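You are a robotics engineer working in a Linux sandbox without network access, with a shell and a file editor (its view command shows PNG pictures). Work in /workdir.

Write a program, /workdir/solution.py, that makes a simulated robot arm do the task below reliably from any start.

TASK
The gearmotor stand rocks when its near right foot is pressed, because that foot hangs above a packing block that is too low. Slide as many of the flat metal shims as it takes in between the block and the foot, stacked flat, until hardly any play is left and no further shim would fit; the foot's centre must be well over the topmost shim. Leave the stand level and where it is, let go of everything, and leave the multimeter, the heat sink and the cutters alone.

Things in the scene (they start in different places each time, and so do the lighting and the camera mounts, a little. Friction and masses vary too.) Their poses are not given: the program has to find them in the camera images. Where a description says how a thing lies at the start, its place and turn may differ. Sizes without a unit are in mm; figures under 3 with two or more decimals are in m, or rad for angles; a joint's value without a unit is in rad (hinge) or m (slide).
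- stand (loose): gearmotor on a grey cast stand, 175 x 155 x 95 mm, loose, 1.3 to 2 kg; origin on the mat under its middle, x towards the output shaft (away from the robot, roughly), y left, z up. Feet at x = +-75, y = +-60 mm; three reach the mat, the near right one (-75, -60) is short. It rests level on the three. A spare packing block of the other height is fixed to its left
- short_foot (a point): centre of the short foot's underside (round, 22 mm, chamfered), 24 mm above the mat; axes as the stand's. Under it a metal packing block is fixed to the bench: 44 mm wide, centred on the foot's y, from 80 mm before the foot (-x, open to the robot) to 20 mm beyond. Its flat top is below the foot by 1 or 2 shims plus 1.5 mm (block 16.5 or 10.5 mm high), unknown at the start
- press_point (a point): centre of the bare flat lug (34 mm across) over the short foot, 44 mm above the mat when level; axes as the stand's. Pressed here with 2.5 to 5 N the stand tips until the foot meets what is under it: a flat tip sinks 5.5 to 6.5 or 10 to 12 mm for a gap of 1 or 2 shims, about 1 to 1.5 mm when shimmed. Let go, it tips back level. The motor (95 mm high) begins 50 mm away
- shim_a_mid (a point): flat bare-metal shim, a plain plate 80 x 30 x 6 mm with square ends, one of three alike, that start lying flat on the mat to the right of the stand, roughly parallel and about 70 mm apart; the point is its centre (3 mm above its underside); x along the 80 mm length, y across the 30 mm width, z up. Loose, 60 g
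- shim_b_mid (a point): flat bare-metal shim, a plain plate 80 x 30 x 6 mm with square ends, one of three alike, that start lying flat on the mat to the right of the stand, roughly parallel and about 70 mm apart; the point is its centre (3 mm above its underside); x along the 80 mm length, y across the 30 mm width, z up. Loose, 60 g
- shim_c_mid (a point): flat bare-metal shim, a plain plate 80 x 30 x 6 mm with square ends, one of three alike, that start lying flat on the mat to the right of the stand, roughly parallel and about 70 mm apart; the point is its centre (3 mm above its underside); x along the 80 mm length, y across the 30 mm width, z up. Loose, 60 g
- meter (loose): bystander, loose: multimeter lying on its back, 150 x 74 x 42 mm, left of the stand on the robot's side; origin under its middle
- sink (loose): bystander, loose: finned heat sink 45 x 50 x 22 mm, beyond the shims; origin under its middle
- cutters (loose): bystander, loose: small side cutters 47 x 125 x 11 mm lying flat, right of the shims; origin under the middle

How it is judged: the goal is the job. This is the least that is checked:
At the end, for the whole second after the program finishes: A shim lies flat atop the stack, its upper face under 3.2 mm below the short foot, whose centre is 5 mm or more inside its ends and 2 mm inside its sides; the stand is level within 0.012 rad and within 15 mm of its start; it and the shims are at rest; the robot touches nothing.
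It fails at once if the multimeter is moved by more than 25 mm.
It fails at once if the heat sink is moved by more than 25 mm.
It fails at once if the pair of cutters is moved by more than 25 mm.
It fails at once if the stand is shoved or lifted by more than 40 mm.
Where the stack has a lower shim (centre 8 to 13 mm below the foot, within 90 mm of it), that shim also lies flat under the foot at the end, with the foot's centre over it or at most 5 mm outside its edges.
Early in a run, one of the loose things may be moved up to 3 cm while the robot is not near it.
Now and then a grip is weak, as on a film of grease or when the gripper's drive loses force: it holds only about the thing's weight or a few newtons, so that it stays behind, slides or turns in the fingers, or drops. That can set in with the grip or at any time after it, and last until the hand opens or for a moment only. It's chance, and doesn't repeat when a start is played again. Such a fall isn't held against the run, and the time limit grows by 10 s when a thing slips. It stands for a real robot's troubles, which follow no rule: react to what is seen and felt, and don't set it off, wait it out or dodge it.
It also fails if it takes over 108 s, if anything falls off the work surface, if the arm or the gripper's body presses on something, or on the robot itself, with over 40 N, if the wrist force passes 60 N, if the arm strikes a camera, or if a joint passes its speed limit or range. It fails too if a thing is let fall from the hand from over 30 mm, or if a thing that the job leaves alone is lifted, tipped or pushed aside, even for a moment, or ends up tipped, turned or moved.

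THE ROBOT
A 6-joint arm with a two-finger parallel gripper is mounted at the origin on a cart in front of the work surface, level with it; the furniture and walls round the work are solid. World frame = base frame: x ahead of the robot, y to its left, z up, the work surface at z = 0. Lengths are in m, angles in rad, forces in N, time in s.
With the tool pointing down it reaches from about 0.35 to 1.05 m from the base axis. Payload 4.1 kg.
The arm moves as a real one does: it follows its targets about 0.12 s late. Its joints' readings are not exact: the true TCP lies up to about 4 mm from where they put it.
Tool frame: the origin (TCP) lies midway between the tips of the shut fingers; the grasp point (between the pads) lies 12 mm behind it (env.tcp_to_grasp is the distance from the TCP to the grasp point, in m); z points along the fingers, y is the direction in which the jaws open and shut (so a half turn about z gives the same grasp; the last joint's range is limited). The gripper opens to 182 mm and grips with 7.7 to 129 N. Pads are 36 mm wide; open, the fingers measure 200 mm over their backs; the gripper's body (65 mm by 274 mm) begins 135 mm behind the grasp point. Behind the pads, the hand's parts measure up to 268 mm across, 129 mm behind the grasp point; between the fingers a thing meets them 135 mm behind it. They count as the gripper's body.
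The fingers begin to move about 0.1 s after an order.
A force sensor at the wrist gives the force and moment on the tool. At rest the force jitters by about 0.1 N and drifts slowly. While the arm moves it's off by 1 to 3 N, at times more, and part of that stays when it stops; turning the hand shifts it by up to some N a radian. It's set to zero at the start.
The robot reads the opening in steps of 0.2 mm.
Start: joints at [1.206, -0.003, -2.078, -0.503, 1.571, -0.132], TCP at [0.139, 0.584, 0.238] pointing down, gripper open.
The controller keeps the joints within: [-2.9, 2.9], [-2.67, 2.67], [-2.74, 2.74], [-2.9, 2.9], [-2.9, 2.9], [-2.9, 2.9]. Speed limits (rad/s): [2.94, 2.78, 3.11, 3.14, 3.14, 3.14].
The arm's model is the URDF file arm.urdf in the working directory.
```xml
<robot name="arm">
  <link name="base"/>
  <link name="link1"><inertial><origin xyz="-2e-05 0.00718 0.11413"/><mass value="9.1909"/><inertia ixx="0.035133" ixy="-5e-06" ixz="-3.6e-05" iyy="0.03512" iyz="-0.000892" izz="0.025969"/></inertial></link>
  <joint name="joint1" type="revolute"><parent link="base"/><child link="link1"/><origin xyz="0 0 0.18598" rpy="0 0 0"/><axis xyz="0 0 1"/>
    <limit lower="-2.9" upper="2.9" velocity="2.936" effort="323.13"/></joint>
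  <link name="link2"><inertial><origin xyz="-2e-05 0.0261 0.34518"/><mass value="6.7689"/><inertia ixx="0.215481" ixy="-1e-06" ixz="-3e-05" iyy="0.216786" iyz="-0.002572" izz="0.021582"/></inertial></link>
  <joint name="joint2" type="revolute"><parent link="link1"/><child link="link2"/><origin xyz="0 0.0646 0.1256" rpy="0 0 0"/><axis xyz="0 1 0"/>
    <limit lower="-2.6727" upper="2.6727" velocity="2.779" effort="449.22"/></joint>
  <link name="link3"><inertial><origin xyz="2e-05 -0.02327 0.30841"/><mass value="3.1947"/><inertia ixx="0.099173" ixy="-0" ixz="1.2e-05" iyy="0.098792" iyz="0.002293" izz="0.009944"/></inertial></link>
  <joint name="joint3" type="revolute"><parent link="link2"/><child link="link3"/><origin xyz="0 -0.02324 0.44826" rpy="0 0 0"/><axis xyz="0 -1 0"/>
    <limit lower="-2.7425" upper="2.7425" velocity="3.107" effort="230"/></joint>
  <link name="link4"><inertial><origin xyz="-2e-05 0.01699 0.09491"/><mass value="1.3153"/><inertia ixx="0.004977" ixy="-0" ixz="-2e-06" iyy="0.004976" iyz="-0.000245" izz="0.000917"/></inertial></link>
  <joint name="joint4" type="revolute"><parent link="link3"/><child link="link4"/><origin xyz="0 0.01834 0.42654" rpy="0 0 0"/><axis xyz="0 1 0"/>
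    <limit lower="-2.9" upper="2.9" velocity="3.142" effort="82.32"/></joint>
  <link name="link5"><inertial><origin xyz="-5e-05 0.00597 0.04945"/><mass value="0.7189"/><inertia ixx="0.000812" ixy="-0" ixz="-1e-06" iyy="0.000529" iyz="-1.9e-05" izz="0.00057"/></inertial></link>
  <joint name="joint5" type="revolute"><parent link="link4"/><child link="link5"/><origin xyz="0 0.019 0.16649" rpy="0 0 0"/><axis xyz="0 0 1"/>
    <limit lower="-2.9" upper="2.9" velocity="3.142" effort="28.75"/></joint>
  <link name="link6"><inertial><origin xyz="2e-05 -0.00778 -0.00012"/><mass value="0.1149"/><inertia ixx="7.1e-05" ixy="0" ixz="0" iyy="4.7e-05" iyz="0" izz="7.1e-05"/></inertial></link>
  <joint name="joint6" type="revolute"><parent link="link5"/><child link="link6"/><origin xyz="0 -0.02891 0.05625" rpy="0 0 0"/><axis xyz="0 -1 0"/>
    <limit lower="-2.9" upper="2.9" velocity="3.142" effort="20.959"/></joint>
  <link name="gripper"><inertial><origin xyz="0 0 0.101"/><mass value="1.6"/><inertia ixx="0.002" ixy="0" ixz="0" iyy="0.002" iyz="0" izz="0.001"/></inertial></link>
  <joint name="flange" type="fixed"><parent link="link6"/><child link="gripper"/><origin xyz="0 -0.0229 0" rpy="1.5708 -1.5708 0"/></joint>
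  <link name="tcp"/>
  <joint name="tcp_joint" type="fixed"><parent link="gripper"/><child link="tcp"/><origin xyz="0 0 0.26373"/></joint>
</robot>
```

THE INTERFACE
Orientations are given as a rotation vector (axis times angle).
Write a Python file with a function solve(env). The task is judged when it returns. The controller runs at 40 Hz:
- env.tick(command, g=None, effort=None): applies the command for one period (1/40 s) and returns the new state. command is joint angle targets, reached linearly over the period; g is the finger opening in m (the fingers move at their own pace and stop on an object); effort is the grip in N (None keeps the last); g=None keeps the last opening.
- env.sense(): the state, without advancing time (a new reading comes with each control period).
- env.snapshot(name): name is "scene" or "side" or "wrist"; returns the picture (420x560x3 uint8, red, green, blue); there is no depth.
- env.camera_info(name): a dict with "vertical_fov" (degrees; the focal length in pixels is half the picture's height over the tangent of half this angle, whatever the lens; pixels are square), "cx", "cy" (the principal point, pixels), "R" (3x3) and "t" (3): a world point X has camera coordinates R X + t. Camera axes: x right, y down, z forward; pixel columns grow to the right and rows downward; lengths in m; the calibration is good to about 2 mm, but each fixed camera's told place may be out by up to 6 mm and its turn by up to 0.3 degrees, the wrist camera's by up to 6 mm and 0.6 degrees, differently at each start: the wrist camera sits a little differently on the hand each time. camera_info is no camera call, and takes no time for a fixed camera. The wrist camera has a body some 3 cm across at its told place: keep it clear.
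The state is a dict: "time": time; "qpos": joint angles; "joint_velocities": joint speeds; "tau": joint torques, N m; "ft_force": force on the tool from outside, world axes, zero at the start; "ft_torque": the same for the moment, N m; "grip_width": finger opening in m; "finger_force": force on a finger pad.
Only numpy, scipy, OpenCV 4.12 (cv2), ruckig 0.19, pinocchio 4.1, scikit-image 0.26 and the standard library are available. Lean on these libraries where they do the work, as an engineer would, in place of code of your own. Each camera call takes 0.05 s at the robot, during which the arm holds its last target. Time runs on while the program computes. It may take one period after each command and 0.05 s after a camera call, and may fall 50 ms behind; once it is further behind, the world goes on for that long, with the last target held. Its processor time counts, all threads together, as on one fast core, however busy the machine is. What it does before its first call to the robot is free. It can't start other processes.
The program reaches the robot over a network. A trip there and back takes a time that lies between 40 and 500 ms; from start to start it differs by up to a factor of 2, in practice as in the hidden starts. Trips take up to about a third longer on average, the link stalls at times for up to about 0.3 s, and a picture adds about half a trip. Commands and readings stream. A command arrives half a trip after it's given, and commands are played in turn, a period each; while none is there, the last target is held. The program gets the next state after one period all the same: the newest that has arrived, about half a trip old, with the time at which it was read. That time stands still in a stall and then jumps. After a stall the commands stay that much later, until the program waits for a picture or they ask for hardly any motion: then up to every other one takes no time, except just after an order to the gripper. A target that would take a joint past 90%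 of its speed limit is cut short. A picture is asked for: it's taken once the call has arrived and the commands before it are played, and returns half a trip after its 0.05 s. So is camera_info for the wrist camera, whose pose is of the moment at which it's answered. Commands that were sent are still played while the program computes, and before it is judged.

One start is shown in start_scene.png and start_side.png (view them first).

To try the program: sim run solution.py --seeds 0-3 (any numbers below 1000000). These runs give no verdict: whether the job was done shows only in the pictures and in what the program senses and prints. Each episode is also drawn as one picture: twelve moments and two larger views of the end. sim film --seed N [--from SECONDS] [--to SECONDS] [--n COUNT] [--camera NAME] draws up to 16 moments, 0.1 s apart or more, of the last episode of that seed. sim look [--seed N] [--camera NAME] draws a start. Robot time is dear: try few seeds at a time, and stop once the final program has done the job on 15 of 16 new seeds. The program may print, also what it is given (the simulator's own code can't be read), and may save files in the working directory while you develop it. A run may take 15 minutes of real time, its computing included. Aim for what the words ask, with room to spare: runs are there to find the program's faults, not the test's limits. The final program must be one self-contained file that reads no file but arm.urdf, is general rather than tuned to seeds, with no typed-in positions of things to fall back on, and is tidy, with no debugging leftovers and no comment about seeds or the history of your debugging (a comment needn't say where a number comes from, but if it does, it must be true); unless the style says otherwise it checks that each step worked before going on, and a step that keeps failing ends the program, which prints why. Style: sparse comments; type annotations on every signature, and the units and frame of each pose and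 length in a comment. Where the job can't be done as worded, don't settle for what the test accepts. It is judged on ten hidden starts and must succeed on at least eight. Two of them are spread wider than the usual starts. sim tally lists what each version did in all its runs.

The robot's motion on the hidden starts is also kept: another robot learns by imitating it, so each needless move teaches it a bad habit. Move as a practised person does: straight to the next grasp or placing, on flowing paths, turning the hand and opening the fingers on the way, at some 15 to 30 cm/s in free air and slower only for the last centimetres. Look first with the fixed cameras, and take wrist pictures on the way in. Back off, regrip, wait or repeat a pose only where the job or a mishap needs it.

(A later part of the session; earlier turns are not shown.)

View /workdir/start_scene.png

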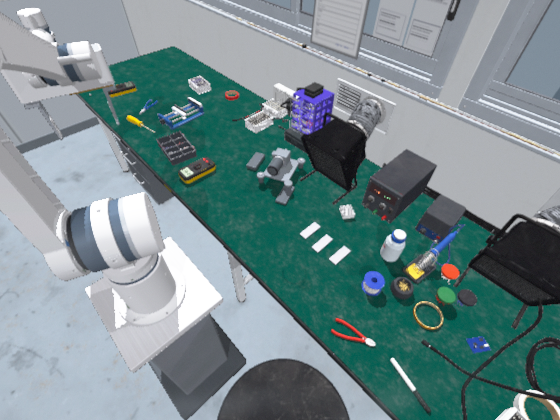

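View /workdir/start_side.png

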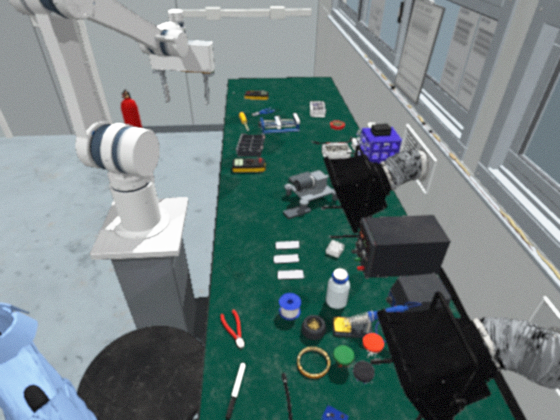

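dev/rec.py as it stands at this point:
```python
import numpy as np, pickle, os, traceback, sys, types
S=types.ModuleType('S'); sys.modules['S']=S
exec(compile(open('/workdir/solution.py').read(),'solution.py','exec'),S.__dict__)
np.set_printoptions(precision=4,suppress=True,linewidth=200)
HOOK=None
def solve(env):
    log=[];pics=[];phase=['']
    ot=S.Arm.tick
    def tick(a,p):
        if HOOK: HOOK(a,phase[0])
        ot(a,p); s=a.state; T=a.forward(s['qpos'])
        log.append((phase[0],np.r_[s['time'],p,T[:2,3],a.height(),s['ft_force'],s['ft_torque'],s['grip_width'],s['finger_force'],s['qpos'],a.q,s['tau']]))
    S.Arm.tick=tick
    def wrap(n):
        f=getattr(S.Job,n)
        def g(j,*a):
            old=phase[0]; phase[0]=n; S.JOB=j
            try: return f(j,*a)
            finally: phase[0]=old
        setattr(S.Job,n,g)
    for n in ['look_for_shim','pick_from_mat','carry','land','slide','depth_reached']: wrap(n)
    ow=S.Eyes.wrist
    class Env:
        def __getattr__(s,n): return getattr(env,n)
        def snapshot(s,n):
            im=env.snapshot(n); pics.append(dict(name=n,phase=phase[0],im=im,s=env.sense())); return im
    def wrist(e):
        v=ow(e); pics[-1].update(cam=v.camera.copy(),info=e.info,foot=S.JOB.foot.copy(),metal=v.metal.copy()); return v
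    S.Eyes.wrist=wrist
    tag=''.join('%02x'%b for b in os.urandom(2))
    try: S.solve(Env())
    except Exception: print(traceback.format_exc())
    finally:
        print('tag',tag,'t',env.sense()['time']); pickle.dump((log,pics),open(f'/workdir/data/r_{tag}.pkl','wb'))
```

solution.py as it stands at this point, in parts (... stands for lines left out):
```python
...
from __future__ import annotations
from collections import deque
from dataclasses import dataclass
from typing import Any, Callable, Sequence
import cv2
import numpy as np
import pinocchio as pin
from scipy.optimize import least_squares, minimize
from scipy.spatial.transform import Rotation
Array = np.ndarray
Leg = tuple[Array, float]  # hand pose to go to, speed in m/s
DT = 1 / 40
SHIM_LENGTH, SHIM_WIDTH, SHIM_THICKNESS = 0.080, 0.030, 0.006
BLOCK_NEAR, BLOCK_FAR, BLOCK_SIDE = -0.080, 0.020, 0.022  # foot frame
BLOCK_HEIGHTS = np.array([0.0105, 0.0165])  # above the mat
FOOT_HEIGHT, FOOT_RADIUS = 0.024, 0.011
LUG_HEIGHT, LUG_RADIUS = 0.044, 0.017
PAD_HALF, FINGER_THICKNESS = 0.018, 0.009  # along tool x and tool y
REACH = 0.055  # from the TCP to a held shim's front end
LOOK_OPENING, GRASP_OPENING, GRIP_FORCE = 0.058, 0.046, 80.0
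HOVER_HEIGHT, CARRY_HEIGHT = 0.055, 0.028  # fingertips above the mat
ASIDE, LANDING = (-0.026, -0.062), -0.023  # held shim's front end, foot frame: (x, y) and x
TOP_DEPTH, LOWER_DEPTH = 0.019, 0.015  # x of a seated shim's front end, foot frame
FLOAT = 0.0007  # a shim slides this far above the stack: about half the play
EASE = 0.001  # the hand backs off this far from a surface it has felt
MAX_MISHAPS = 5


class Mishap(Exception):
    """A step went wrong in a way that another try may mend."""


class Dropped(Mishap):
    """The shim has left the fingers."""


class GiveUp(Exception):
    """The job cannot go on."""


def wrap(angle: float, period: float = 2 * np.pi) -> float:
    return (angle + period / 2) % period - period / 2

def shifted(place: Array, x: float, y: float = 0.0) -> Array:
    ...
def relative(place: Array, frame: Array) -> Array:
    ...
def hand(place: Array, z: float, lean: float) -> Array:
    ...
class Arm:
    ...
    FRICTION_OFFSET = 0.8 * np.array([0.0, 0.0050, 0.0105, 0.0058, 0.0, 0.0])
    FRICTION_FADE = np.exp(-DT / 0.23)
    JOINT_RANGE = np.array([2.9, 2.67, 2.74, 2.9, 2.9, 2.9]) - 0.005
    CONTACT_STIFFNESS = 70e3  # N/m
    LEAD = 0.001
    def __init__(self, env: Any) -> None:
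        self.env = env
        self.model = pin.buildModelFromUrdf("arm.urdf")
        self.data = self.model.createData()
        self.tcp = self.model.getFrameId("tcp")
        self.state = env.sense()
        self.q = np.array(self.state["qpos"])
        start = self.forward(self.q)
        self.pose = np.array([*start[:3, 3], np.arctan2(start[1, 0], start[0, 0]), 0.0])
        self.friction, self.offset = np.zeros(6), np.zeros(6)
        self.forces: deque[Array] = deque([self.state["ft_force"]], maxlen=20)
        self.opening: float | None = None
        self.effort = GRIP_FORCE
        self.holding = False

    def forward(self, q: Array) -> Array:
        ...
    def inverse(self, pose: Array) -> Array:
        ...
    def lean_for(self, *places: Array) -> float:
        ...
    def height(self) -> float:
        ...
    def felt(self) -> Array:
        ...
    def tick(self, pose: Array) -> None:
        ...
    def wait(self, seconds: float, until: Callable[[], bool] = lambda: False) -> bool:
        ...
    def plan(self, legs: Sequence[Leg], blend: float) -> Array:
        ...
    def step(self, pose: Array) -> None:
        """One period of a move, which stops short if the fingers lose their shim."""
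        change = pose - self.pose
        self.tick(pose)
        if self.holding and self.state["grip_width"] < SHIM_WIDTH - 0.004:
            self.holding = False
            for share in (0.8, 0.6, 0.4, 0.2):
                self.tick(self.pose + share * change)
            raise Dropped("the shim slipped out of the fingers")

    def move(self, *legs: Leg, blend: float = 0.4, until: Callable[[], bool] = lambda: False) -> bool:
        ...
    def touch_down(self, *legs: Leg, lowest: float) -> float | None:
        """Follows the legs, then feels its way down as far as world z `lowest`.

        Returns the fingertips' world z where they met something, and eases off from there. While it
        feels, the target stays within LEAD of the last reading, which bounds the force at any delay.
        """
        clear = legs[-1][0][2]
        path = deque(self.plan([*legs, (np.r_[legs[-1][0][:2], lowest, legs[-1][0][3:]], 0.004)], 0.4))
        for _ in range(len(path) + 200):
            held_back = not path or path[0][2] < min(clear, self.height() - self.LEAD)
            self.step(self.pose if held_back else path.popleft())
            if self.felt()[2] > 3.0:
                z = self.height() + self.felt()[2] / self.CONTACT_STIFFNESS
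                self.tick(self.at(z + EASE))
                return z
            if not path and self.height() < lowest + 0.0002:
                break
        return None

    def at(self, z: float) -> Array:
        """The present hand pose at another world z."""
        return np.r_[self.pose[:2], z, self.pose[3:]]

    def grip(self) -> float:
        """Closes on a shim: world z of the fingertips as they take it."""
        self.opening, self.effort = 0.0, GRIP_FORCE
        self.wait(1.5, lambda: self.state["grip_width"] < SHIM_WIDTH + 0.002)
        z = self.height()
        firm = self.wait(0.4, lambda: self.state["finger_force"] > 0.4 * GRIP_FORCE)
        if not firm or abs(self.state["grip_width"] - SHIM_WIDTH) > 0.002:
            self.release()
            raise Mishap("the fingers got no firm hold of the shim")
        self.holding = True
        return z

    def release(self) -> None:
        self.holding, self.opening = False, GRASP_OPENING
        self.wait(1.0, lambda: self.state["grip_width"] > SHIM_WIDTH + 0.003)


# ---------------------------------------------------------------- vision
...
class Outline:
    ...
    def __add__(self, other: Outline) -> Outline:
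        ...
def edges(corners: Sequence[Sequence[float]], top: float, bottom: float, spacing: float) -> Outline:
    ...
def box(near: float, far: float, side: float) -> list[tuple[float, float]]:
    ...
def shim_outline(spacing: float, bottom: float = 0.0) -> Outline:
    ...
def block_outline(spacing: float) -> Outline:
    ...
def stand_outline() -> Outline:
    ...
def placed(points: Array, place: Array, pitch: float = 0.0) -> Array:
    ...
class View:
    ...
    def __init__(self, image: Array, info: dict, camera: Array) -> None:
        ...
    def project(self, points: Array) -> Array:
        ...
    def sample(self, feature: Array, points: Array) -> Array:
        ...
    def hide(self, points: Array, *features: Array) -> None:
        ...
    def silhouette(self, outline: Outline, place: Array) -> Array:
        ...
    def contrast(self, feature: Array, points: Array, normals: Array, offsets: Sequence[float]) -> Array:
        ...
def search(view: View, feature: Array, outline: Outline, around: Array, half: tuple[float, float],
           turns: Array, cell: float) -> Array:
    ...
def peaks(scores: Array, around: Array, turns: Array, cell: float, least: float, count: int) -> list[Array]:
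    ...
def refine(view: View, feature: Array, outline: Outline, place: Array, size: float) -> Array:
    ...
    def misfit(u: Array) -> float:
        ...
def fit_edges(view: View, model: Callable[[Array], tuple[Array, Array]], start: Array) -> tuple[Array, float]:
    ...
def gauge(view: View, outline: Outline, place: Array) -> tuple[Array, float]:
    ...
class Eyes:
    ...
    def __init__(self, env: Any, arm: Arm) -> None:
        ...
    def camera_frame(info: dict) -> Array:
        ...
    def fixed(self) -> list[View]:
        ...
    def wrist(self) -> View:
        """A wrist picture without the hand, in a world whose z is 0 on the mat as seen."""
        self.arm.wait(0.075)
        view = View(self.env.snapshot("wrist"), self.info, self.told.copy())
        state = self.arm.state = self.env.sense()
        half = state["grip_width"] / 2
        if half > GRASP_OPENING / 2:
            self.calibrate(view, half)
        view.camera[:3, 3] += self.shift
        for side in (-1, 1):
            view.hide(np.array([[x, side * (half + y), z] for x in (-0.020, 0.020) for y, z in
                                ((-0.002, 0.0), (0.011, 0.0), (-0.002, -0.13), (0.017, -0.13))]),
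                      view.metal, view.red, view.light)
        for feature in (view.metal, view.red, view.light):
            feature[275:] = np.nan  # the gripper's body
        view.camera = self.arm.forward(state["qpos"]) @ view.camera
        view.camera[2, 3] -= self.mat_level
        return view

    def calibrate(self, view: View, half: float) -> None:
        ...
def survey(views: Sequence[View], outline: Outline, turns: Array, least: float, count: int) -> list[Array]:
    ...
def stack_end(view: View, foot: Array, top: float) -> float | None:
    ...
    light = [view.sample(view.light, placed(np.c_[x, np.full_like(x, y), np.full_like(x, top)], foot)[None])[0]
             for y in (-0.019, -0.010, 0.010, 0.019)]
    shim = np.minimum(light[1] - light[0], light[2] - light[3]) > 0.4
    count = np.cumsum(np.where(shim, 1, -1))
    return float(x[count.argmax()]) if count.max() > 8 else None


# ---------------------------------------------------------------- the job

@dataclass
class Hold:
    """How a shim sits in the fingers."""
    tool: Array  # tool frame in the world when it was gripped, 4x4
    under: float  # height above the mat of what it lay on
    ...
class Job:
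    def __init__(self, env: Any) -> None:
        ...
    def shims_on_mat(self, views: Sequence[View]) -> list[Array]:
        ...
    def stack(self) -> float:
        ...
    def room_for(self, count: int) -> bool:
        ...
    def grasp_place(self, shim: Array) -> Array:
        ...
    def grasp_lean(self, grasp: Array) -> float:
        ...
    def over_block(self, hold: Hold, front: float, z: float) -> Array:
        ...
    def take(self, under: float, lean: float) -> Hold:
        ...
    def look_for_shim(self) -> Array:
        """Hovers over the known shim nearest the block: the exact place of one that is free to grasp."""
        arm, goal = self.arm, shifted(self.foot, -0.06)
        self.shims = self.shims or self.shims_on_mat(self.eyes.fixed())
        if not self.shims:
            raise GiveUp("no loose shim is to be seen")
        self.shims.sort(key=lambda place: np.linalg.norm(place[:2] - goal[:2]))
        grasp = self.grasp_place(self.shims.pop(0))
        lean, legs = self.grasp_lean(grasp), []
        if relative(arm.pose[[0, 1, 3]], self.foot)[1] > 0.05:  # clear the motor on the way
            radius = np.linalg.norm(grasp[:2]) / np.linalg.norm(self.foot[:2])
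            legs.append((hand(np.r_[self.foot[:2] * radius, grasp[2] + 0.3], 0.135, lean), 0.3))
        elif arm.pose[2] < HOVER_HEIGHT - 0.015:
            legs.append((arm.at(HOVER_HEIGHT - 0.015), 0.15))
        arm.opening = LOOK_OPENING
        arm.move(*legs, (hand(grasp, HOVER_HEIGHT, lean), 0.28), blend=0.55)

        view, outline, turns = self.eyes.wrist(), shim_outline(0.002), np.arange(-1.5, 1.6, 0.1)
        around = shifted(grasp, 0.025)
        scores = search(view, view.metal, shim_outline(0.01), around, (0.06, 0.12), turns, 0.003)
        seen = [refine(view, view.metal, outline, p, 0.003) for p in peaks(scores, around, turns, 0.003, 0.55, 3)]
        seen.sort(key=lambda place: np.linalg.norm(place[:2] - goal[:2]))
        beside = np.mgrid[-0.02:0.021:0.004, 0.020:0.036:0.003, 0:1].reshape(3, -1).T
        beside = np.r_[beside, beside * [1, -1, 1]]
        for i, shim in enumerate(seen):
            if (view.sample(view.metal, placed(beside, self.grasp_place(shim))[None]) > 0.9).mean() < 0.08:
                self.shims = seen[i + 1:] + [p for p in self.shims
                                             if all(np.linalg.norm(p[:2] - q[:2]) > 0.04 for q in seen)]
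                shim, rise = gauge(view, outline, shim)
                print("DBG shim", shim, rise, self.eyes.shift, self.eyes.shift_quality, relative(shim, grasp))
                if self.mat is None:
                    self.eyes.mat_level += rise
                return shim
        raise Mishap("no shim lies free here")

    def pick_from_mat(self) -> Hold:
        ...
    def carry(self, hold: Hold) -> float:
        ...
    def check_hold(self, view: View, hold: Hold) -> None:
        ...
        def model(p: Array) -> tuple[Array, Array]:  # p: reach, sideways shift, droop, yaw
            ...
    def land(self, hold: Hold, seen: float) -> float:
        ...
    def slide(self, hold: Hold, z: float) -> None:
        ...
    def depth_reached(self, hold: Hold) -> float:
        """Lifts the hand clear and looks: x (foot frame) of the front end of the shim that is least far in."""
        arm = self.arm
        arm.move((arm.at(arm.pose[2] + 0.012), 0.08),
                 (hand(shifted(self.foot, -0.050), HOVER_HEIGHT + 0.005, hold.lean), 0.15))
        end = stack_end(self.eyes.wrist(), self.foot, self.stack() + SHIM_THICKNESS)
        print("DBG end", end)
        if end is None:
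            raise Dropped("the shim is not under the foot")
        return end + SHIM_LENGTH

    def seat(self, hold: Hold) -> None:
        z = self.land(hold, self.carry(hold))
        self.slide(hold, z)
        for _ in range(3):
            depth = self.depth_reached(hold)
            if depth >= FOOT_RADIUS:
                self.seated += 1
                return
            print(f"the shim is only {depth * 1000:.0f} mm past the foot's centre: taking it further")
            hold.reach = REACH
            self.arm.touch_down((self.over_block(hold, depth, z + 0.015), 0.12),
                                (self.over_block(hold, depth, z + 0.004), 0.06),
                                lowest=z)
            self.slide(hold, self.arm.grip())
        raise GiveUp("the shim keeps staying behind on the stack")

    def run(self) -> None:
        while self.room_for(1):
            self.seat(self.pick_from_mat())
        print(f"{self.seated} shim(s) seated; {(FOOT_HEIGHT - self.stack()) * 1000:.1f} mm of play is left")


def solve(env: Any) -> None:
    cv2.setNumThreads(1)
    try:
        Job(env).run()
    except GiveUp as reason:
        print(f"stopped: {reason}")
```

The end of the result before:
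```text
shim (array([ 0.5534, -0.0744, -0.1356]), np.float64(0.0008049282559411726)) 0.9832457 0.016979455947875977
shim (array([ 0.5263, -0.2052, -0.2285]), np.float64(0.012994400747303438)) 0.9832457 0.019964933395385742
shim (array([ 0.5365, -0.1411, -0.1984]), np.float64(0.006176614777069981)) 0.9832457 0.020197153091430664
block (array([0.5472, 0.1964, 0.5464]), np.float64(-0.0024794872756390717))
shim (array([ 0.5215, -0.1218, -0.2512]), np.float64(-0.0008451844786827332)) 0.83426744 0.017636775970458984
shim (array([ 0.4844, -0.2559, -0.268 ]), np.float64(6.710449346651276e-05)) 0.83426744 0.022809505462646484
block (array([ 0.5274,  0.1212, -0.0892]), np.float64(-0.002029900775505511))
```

```bash
cd /workdir; python - <<'E'
s=open('solution.py').read()
def rep(a,b):
    global s
    assert s.count(a)==1,(s.count(a),a); s=s.replace(a,b)
def between(a,b,new):
    global s
    i=s.index(a); j=s.index(b,i); s=s[:i]+new+s[j:]
between("            if self.felt()[2] > 3.0:","            if not path and",'''            if self.felt()[2] > (3.0 if self.pose[2] < clear + 0.001 else 6.0):
                return self.ease_off()
''')
rep('''    def at(self''','''    def ease_off(self) -> float:
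        """Unloads a contact just felt: the fingertips' world z at which it bears."""
        free = np.median(self.forces, axis=0)[2]
        z = self.height() + self.felt()[2] / self.CONTACT_STIFFNESS
        for _ in range(round(0.8 / DT)):
            self.tick(self.at(z + EASE))
            z = min(z, self.height() + 0.0004)  # a weakly held shim gives way in the fingers
            if self.state["ft_force"][2] < free + 1.5:
                break
        return z

    def at(self''')
rep('''        for feature in (view.metal, view.red, view.light):
            feature[275:] = np.nan  # the gripper's body
''','''        for feature in (view.metal, view.red, view.light):
            feature[body - 2:] = np.nan
''')
rep('''        half = state["grip_width"] / 2
''','''        half = state["grip_width"] / 2
        body = 240 + int(np.argmax(view.metal[240:].mean(axis=1) > 0.9))  # first row of the gripper's body
''')
rep('''class Dropped(Mishap):
    """The shim has left the fingers."""


''','')
s=s.replace("raise Dropped(","raise Mishap(")
between("# ---------------------------------------------------------------- the job","def solve(",'''def find_stray(view: View, foot: Array, top: float, seated: bool) -> Array | None:
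    """Place of a shim that has fallen on or beside the block, whose stack is `top` above the mat."""
    covers = [(box(-LUG_RADIUS, 0.15, 0.08), LUG_HEIGHT)]
    if seated:
        covers.append((box(LOWER_DEPTH - SHIM_LENGTH - 0.004, 0.0, BLOCK_SIDE), top))
    for corners, z in covers:
        view.hide(placed(np.c_[corners, np.full(5, z)], foot), view.light)
    around, turns, cell = shifted(foot, -0.06, -0.02), np.arange(-0.8, 0.81, 0.05), 0.002
    corners = box(-SHIM_LENGTH / 2, SHIM_LENGTH / 2, SHIM_WIDTH / 2)
    right, front, left, rear = (
        search(view, view.light, edges(corners[i:i + 2], top + SHIM_THICKNESS, top, 0.005), around,
               (0.05, 0.05), turns, cell) for i in range(4))
    sides = np.minimum(left, right)
    found = peaks(np.where(sides > 0.2, sides + 0.2 * (front + rear), 0.0), around, turns, cell, 0.3, 1)
    return refine(view, view.light, shim_outline(0.002, top), found[0], 0.002) if found else None


# ---------------------------------------------------------------- the job

@dataclass
class Hold:
    """How a shim sits in the fingers."""
    z: float  # world z of the fingertips when it was gripped
    under: float  # height above the mat of what it lay on
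    lean: float  # the hand's lean at which it is level
    reach: float  # from the TCP to its front end


class Job:
    def __init__(self, env: Any) -> None:
        self.arm = Arm(env)
        self.eyes = Eyes(env, self.arm)
        self.mat, self.mat_felt = 0.0, False  # world z of the fingertips on the mat
        self.block, self.block_felt = BLOCK_HEIGHTS[1], False  # height above the mat
        self.block_doubted = False
        self.seated = 0
        self.stray: Array | None = None  # place of a shim that lies on the block but is not seated
        self.hold = Hold(0.0, 0.0, 0.0, REACH)
        views = self.eyes.fixed()
        stands = survey(views, stand_outline(), np.arange(-1.2, 1.21, 0.1), 0.3, 1)
        if not stands:
            raise GiveUp("the stand is not to be seen")
        self.foot = stands[0]
        self.shims = self.shims_on_mat(views)

    def shims_on_mat(self, views: Sequence[View]) -> list[Array]:
        found = survey(views, shim_outline(0.01), np.arange(-1.5, 1.6, 0.15), 0.55, 6)
        return [place for place in found if relative(place, self.foot)[1] < -0.04][:3 - self.seated]

    def stack(self) -> float:
        """Height of the stack's top above the mat."""
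        return BLOCK_HEIGHTS[np.abs(BLOCK_HEIGHTS - self.block).argmin()] + self.seated * SHIM_THICKNESS

    def room_for(self, count: int) -> bool:
        return self.stack() + count * SHIM_THICKNESS < FOOT_HEIGHT

    def distance(self, place: Array) -> float:
        """From a place to the open end of the block."""
        return float(np.linalg.norm((place - shifted(self.foot, -0.06))[:2]))

    def grasp_place(self, shim: Array) -> Array:
        """TCP place for a shim, whose front end is the one that will go under the foot."""
        yaw = self.foot[2] + wrap(shim[2] - self.foot[2], np.pi)
        return shifted(np.r_[shim[:2], yaw], SHIM_LENGTH / 2 - REACH)

    def grasp_lean(self, grasp: Array) -> float:
        return self.arm.lean_for(grasp, shifted(self.foot, ASIDE[0] - REACH))

    def front(self) -> float:
        """x of the held shim's front end, foot frame."""
        return relative(self.arm.pose[[0, 1, 3]], self.foot)[0] + self.hold.reach

    def on_axis(self, front: float, z: float) -> Array:
        """Hand pose at world z with the shim on the block's axis, its front end at x = `front` (foot frame)."""
        return hand(shifted(self.foot, front - self.hold.reach), z, self.hold.lean)

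    def aside(self, z: float) -> Array:
        """Hand pose at world z with the shim beside the block."""
        place = shifted(self.foot, ASIDE[0] - REACH, ASIDE[1])
        return hand(place, z, max(self.hold.lean, self.arm.lean_for(place)))

    def hover(self, place: Array, lean: float) -> View:
        """Takes the open hand over a place, and a picture there."""
        arm, legs = self.arm, []
        if relative(arm.pose[[0, 1, 3]], self.foot)[1] > 0.05:  # pass above the motor
            over = self.foot[:2] * np.linalg.norm(place[:2]) / np.linalg.norm(self.foot[:2])
            legs.append((hand(np.r_[over, place[2] + 0.3], 0.135, lean), 0.3))
        elif arm.pose[2] < HOVER_HEIGHT - 0.015:
            legs.append((arm.at(HOVER_HEIGHT - 0.005), 0.12))
        arm.opening = LOOK_OPENING
        arm.move(*legs, (hand(place, HOVER_HEIGHT, max(lean, arm.lean_for(place))), 0.28), blend=0.55)
        return self.eyes.wrist()

    def free_shim(self, view: View, around: Array) -> Array:
        """Of the shims in the picture, the one nearest the block that has room for the fingers."""
        turns, cell = np.arange(-1.5, 1.6, 0.1), 0.003
        scores = search(view, view.metal, shim_outline(0.01), around, (0.06, 0.12), turns, cell)
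        seen = sorted((refine(view, view.metal, shim_outline(0.004), place, cell)
                       for place in peaks(scores, around, turns, cell, 0.55, 3)), key=self.distance)
        beside = np.mgrid[-0.02:0.021:0.004, 0.020:0.036:0.003, 0:1].reshape(3, -1).T
        beside = np.r_[beside, beside * [1, -1, 1]]
        for i, shim in enumerate(seen):
            crowded = (view.sample(view.metal, placed(beside, self.grasp_place(shim))[None]) > 0.9).mean() > 0.08
            if not crowded and abs(relative(shim, self.foot)[1]) > 0.04:
                self.shims = seen[i + 1:] + [p for p in self.shims
                                             if all(np.linalg.norm(p[:2] - q[:2]) > 0.04 for q in seen)]
                return shim
        raise Mishap("no shim lies free here")

    def look_for_shim(self) -> Array:
        """Hovers over the loose shim nearest the block: its exact place."""
        self.shims = sorted(self.shims or self.shims_on_mat(self.eyes.fixed()), key=self.distance)
        if not self.shims:
            raise GiveUp("no loose shim is to be seen")
        shim = self.shims.pop(0)
        for _ in range(2):  # a second look only if it lay elsewhere, partly hidden by the hand
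            grasp = self.grasp_place(shim)
            view = self.hover(shifted(grasp, -0.008), self.grasp_lean(grasp))
            shim = self.free_shim(view, shifted(grasp, 0.025))
            x, y, yaw = relative(self.grasp_place(shim), grasp)
            if x > -0.013 and abs(y) < 0.015 and abs(yaw) < 0.3:
                break
        shim, rise = gauge(view, shim_outline(0.002), shim)
        print("DBG shim", shim, rise, self.eyes.shift, self.eyes.shift_quality, x, y, yaw)
        if not self.mat_felt:
            self.eyes.mat_level += rise
        return shim

    def pick_from_mat(self) -> None:
        arm, grasp = self.arm, self.grasp_place(self.look_for_shim())
        lean = self.grasp_lean(grasp)
        near, lowest = (self.mat + 0.002, self.mat + EASE) if self.mat_felt else (0.0045, -0.007)
        arm.opening = GRASP_OPENING
        z = arm.touch_down((hand(grasp, 0.025, lean), 0.15), (hand(grasp, near + 0.004, lean), 0.08),
                           (hand(grasp, near, lean), 0.02), lowest=lowest)
        if z is None and not self.mat_felt:
            raise GiveUp("the fingertips do not feel the mat")
        mat, self.mat_felt = self.mat if self.mat_felt else z, False  # felt anew if the grip fails
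        self.hold = Hold(arm.grip(), 0.0, lean, REACH)
        self.mat, self.mat_felt = mat, True

    def pick_from_block(self) -> None:
        arm, shim, self.stray = self.arm, self.stray, None
        under, back = self.stack(), 0.0
        lower_end = LOWER_DEPTH - SHIM_LENGTH
        if self.seated and relative(shim, self.foot)[0] < lower_end:  # it has tipped off the lower shim
            under, back = under - SHIM_THICKNESS, 0.006
        grasp = shifted(self.grasp_place(shim), -back)
        lean, z = self.grasp_lean(grasp), self.mat + under
        arm.opening = GRASP_OPENING
        arm.touch_down((hand(grasp, z + 0.025, lean), 0.12), (hand(grasp, z + 0.009, lean), 0.06),
                       (hand(grasp, z + 0.003, lean), 0.015), lowest=z + EASE)
        self.hold = Hold(arm.grip(), under, lean, REACH + back)

    def carry(self) -> None:
        """Brings the shim beside the block, and looks at both."""
        arm, hold = self.arm, self.hold
        z = hold.z - hold.under + CARRY_HEIGHT + hold.under / 2
        arm.move((arm.at(z), 0.12), (self.aside(z), 0.25))
        view, turns, cell = self.eyes.wrist(), np.arange(-0.15, 0.16, 0.05), 0.002
        scores = search(view, view.metal, block_outline(0.008), self.foot, (0.03, 0.025), turns, cell)
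        found = peaks(scores, self.foot, turns, cell, 0.35, 1)
        if not found:
            raise Mishap("the block is not to be seen")
        old = self.foot
        self.foot, rise = gauge(view, block_outline(0.002), refine(view, view.metal, block_outline(0.004), found[0], cell))
        print("DBG block", relative(self.foot, old), BLOCK_HEIGHTS.mean() + rise, scores.max())
        if not self.block_felt:
            self.block = float(np.clip(BLOCK_HEIGHTS.mean() + rise, *BLOCK_HEIGHTS))
        self.check_hold(view)

    def check_hold(self, view: View) -> None:
        """Measures how far the shim reaches out of the fingers, and that it has not turned in them."""
        hold, half = self.hold, SHIM_WIDTH / 2
        outline = edges([(-0.030, -half), (0.0, -half), (0.0, half), (-0.030, half)], 0.0, 0.0, 0.0015)
        tool = self.arm.forward(self.arm.state["qpos"])
        turn = tool[:3, :3] @ Rotation.from_euler("YX", [hold.lean, np.pi]).as_matrix().T
        top = hold.under + SHIM_THICKNESS + self.eyes.mat_level - hold.z - PAD_HALF * np.sin(hold.lean)  # over the TCP
        origin = tool[:3, 3] - [0.0, 0.0, self.eyes.mat_level]

        def model(p: Array) -> tuple[Array, Array]:  # p: reach, sideways shift, droop, yaw
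            points = placed(outline.points + [p[0], p[1], 0.0], np.array([0.0, 0.0, p[3]]), p[2]) + [0.0, 0.0, top]
            return points @ turn.T + origin, outline.normals @ turn.T

        start = max((np.array([hold.reach + slip, side, 0.0, 0.0])
                     for slip in np.arange(-0.016, 0.017, 0.002) for side in (-0.002, 0.0, 0.002)),
                    key=lambda p: view.contrast(view.metal, *model(p), [0.001, 0.002, 0.003]).mean()
                    - 3 * abs(p[0] - hold.reach))
        (reach, side, droop, yaw), share = fit_edges(view, model, start)
        print("DBG hold", np.array([reach, side, droop, yaw, share]))
        if abs(droop) > 0.15 or abs(reach - REACH) > 0.005:
            raise Mishap("the shim has shifted in the fingers")
        hold.reach = reach

    def land(self) -> float:
        """Sets the shim down on the stack before the foot: world z of the fingertips there."""
        base, expected = self.hold.z - self.hold.under, self.block + self.seated * SHIM_THICKNESS
        near = base + expected + (0.002 if self.block_felt else 0.003)
        lowest = base + (expected - 0.0012 if self.seated else BLOCK_HEIGHTS[0] - 0.003)
        z = self.arm.touch_down((self.on_axis(ASIDE[0], near + 0.007), 0.15), (self.on_axis(LANDING, near), 0.025),
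                                lowest=lowest)
        print("DBG land", z and z - base, expected, self.hold.z - self.mat, self.mat, self.eyes.mat_level)
        if z is None:
            raise Mishap("the shim did not come to bear on the stack")
        felt = z - base
        if self.seated:
            if abs(felt - expected) > 0.0012:
                raise Mishap("the shim met the lower one at the wrong height")
        elif np.abs(BLOCK_HEIGHTS - felt).min() > 0.0015 or (felt - expected > 0.0035 and not self.block_doubted):
            self.block_doubted = True
            raise Mishap("the shim met the block at the wrong height")
        else:
            self.block, self.block_felt = felt, True
        return z

    def slide(self, z: float) -> None:
        """Floats the shim in under the foot from where it bears (fingertips at world z), and lets go."""
        arm, depth = self.arm, LOWER_DEPTH if self.room_for(2) else TOP_DEPTH
        legs = [(self.on_axis(x, z + FLOAT), speed) for x, speed in ((-0.005, 0.018), (depth, 0.035))
                if x > self.front()]
        free, ahead = arm.state["ft_force"], shifted(self.foot * [0, 0, 1], 1.0)
        if arm.move(*legs, blend=0.3, until=lambda: (free - arm.state["ft_force"]) @ (ahead * [1, 1, 0]) > 5.0):
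            arm.move((self.on_axis(ASIDE[0], z + FLOAT), 0.04), blend=0.3)
            raise Mishap("the shim caught on the way in")
        arm.wait(0.075)
        arm.release()

    def check_seated(self) -> None:
        """Lifts the hand clear and looks how far in the shim lies."""
        arm = self.arm
        arm.move((arm.at(arm.pose[2] + 0.012), 0.08),
                 (hand(shifted(self.foot, -0.055), HOVER_HEIGHT + 0.005, self.hold.lean), 0.15))
        end = stack_end(self.eyes.wrist(), self.foot, self.stack() + SHIM_THICKNESS)
        print("DBG end", end)
        if end is None:
            raise Mishap("the shim is not under the foot")
        if end + SHIM_LENGTH < FOOT_RADIUS - 0.001:
            self.stray = shifted(self.foot, end + SHIM_LENGTH / 2)
            raise Mishap("the shim stayed behind on the stack")
        self.seated += 1

    def seat_one(self) -> None:
        if self.stray is None:
            self.pick_from_mat()
        else:
            self.pick_from_block()
        if self.hold.under and self.block_felt and self.front() > -LUG_RADIUS:
            self.slide(self.hold.z - FLOAT / 2)
        else:
            self.carry()
            self.slide(self.land())
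        self.check_seated()

    def recover(self) -> None:
        """Empties the hand and finds out where the shim has got to."""
        arm = self.arm
        if arm.holding:
            z = max(self.mat + CARRY_HEIGHT, arm.pose[2])
            arm.move((arm.at(z), 0.08), (self.aside(z), 0.15))
            arm.effort = 10.0  # so that the mat turns the shim flat
            arm.touch_down((self.aside(self.mat + 0.007), 0.05), lowest=self.mat + 0.003)
            arm.release()
        if self.stray is not None:
            return
        tool = arm.forward(arm.state["qpos"]) if arm.opening else arm.lost_at
        shim = shifted(np.r_[tool[:2, 3], arm.pose[3]], REACH - SHIM_LENGTH / 2)
        if self.distance(shim) < 0.055:
            view = self.hover(shifted(self.foot, -0.095), 0.0)
            found = find_stray(view, self.foot, self.stack(), self.seated > 0)
            print("DBG stray", found is not None and relative(found, self.foot))
            if found is not None and abs(relative(found, self.foot)[1]) < BLOCK_SIDE + 0.012:
                self.stray = found
                return
            shim = shifted(self.foot, -0.06, ASIDE[1]) if found is None else found
        self.shims.append(shim)

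    def run(self) -> None:
        mishaps, pending = 0, False
        while self.room_for(1):
            try:
                if pending:
                    self.recover()
                self.seat_one()
                pending = False
            except Mishap as mishap:
                mishaps, pending = mishaps + 1, True
                print(f"mishap: {mishap}")
                if mishaps > MAX_MISHAPS:
                    raise GiveUp(f"too many mishaps; the last: {mishap}") from mishap
        print(f"{self.seated} shim(s) seated; {(FOOT_HEIGHT - self.stack()) * 1000:.1f} mm of play is left")


''')
rep('''        self.holding = False

''','''        self.holding = False
        self.let_go_at: Array | None = None  # world place of the TCP where it last parted with a shim

''')
rep('''            self.holding = False
            for share''','''            self.let_go()
            for share''')
rep('''        self.holding, self.opening = False, GRASP_OPENING
''','''        self.let_go()
        self.opening = GRASP_OPENING
''')
rep('''    def release(self)''','''    def let_go(self) -> None:
        self.holding, self.let_go_at = False, np.r_[self.forward(self.state["qpos"])[:2, 3], self.pose[3]]

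    def release(self)''')
between("        if self.stray is not None:\n            return","        if self.distance(shim) < 0.055",'''        tcp, arm.let_go_at = arm.let_go_at, None
        if tcp is None or self.stray is not None:
            return
        shim = shifted(tcp, REACH - SHIM_LENGTH / 2)
''')
rep("        self.seated += 1\n","        self.seated, arm.let_go_at = self.seated + 1, None\n")
rep('''        free, ahead = arm.state["ft_force"], shifted(self.foot * [0, 0, 1], 1.0)
''','''        free, ahead = arm.state["ft_force"], np.array([np.cos(self.foot[2]), np.sin(self.foot[2]), 0.0])
''')
rep("@ (ahead * [1, 1, 0])","@ ahead")
open('solution.py','w').write(s)
E
sed -i "s/'depth_reached'/'check_seated','recover','pick_from_block'/" dev/rec.py; sim run dev/rec.py --seeds 2-5
```

```text
seed 2: stopped at 6.11 s: the force at the wrist passed 60 N (6.11 s, 0.17 s of it while the program computed)
  peaks (forces smoothed over 0.04 s; joint_speed as a share of its limit): {'wrist_N': 61.98, 'joint_speed': 0.21}
  printed:
    DBG shim [ 0.4785 -0.0532  0.0785] -0.0021340774115824893 [ 0.005 -0.001  0.   ] 0.8424072 0.00040597226107202543 -0.009764640225226396 0.002232066641138619
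seed 3: ran (66.54 s, 0.2 s of it while the program computed)
  peaks (forces smoothed over 0.04 s; joint_speed as a share of its limit): {'wrist_N': 46.7, 'joint_speed': 0.23}
  printed:
    DBG shim [ 0.603  -0.0489 -0.1563] 0.0023068696122420748 [0.001 0.    0.   ] 0.87682015 -0.002946869724863528 0.001613896358734518 0.017449165464012095
    DBG block [-0.0015  0.0032  0.0123] 0.009743581017356187 0.99941397
    DBG hold [ 0.0551  0.0005  0.0449 -0.0036  0.9833]
    DBG land 0.010433943479731804 0.0105 0.0006154202575207744 0.0027099195657557616 0.0023068696122420748
    mishap: the shim caught on the way in
    DBG shim [0.5821 0.0022 0.2001] -0.0006756724363136666 [0.001 0.    0.   ] 0.87682015 0.0011951891430993695 -0.0012356385373150124 -0.007975568617745177
    mishap: the shim slipped out of the fingers
    DBG shim [0.5825 0.0015 0.1956] -0.0002562459812668241 [0.001 0.    0.   ] 0.87682015 0.0006854106006598049 -0.0006306996553263186 -0.013022032461033728
    DBG block [ 0.0012 -0.0006 -0.0028] 0.010131708597035109 0.9988529
    DBG hold [0.0571 0.0006 0.0296 0.0037 0.9833]
    DBG land 0.010670733442565921 0.010433943479731804 0.00011440094051448852 0.0027099195657557616 0.0023068696122420748
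    mishap: the shim caught on the way in
    DBG shim [0.5848 0.0027 0.2038] -0.0003777695168710236 [0.001 0.    0.   ] 0.87682015 0.002975525803844992 -0.0007038961912513915 0.0047410300925938564
    DBG block [-0.0011  0.0008 -0.002 ] 0.009106494048015074 1.0
    DBG hold [0.0557 0.0004 0.0261 0.0043 1.    ]
    DBG land 0.010483122314712982 0.010670733442565921 0.0009038495167732197 0.0027099195657557616 0.0023068696122420748
    mishap: the shim caught on the way in
    DBG shim [0.5823 0.0027 0.1935] -0.00036135436783325304 [0.001 0.    0.   ] 0.87682015 0.002378572491572548 -0.0010723230962379525 -0.0061999716371836655
    DBG block [ 0.0012 -0.0009  0.0011] 0.010221774584273494 0.99997336
    DBG hold [0.0567 0.0005 0.0243 0.0029 0.9833]
    DBG land 0.010516051019350103 0.010483122314712982 0.0003466147553180033 0.0027099195657557616 0.0023068696122420748
    mishap: the shim caught on the way in
    DBG shim [0.5844 0.002  0.1948] -0.00044953959800023244 [0.001 0.    0.   ] 0.87682015 0.0020922155802621666 -0.0013121787242820731 -0.004016180809004011
    DBG block [-0.003   0.001  -0.0007] 0.008282967243865642 1.0
    DBG hold [0.057  0.0006 0.0224 0.0022 1.    ]
    DBG land 0.010463459235609332 0.010516051019350103 0.0002039264374914685 0.0027099195657557616 0.0023068696122420748
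    mishap: the shim caught on the way in
    stopped: too many mishaps; the last: the shim caught on the way in
    tag 9c33 t 65.075
seed 4: ran (27.91 s, 0.08 s of it while the program computed)
  peaks (forces smoothed over 0.04 s; joint_speed as a share of its limit): {'wrist_N': 42.23, 'joint_speed': 0.19}
  printed:
    DBG shim [ 0.5308 -0.0945  0.0911] -0.006036874907651972 [-0.001 -0.001  0.   ] 0.62886024 0.00433379540068823 -0.0001159580771625368 0.0016176981378224209
    DBG block [ 0.0019 -0.0034  0.0118] 0.009653797222528761 0.99270195
    DBG hold [ 0.0571  0.0013  0.0126 -0.0029  1.    ]
    DBG land 0.010639625713861026 0.0105 -0.00012595131265097197 0.002445588557283521 -0.006036874907651972
    DBG end -0.06700000000000003
    DBG shim [ 0.5477 -0.166   0.1389] 0.000461209799171474 [-0.001 -0.001  0.   ] 0.62886024 -0.0010900988784592945 -0.0016918409231859986 0.005558734853682079
    DBG block [0.0005 0.     0.0006] 0.009853146280166755 0.98927546
    DBG hold [ 0.0569  0.0013  0.0135 -0.0019  1.    ]
    DBG land 0.016432612840604738 0.016639625713861024 5.425527342704578e-05 0.002445588557283521 -0.006036874907651972
    DBG end -0.06500000000000003
    2 shim(s) seated; 1.5 mm of play is left
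    tag cedf t 26.5583
seed 5: stopped at 5.90 s: the force at the wrist passed 60 N (5.9 s, 0.15 s of it while the program computed)
  peaks (forces smoothed over 0.04 s; joint_speed as a share of its limit): {'wrist_N': 60.38, 'joint_speed': 0.2}
  printed:
    DBG shim [ 0.5162 -0.0283 -0.146 ] -0.0016181833907221005 [-0.004 -0.001  0.   ] 0.7544451 0.0008759950645658816 -0.005109905800710198 -0.031147033237944655
seed 2 drawn, picture: /workdir/pics/film_21_2.png
seed 3 drawn, picture: /workdir/pics/film_21_3.png
seed 4 drawn, picture: /workdir/pics/film_21_4.png
seed 5 drawn, picture: /workdir/pics/film_21_5.png
4 run
```

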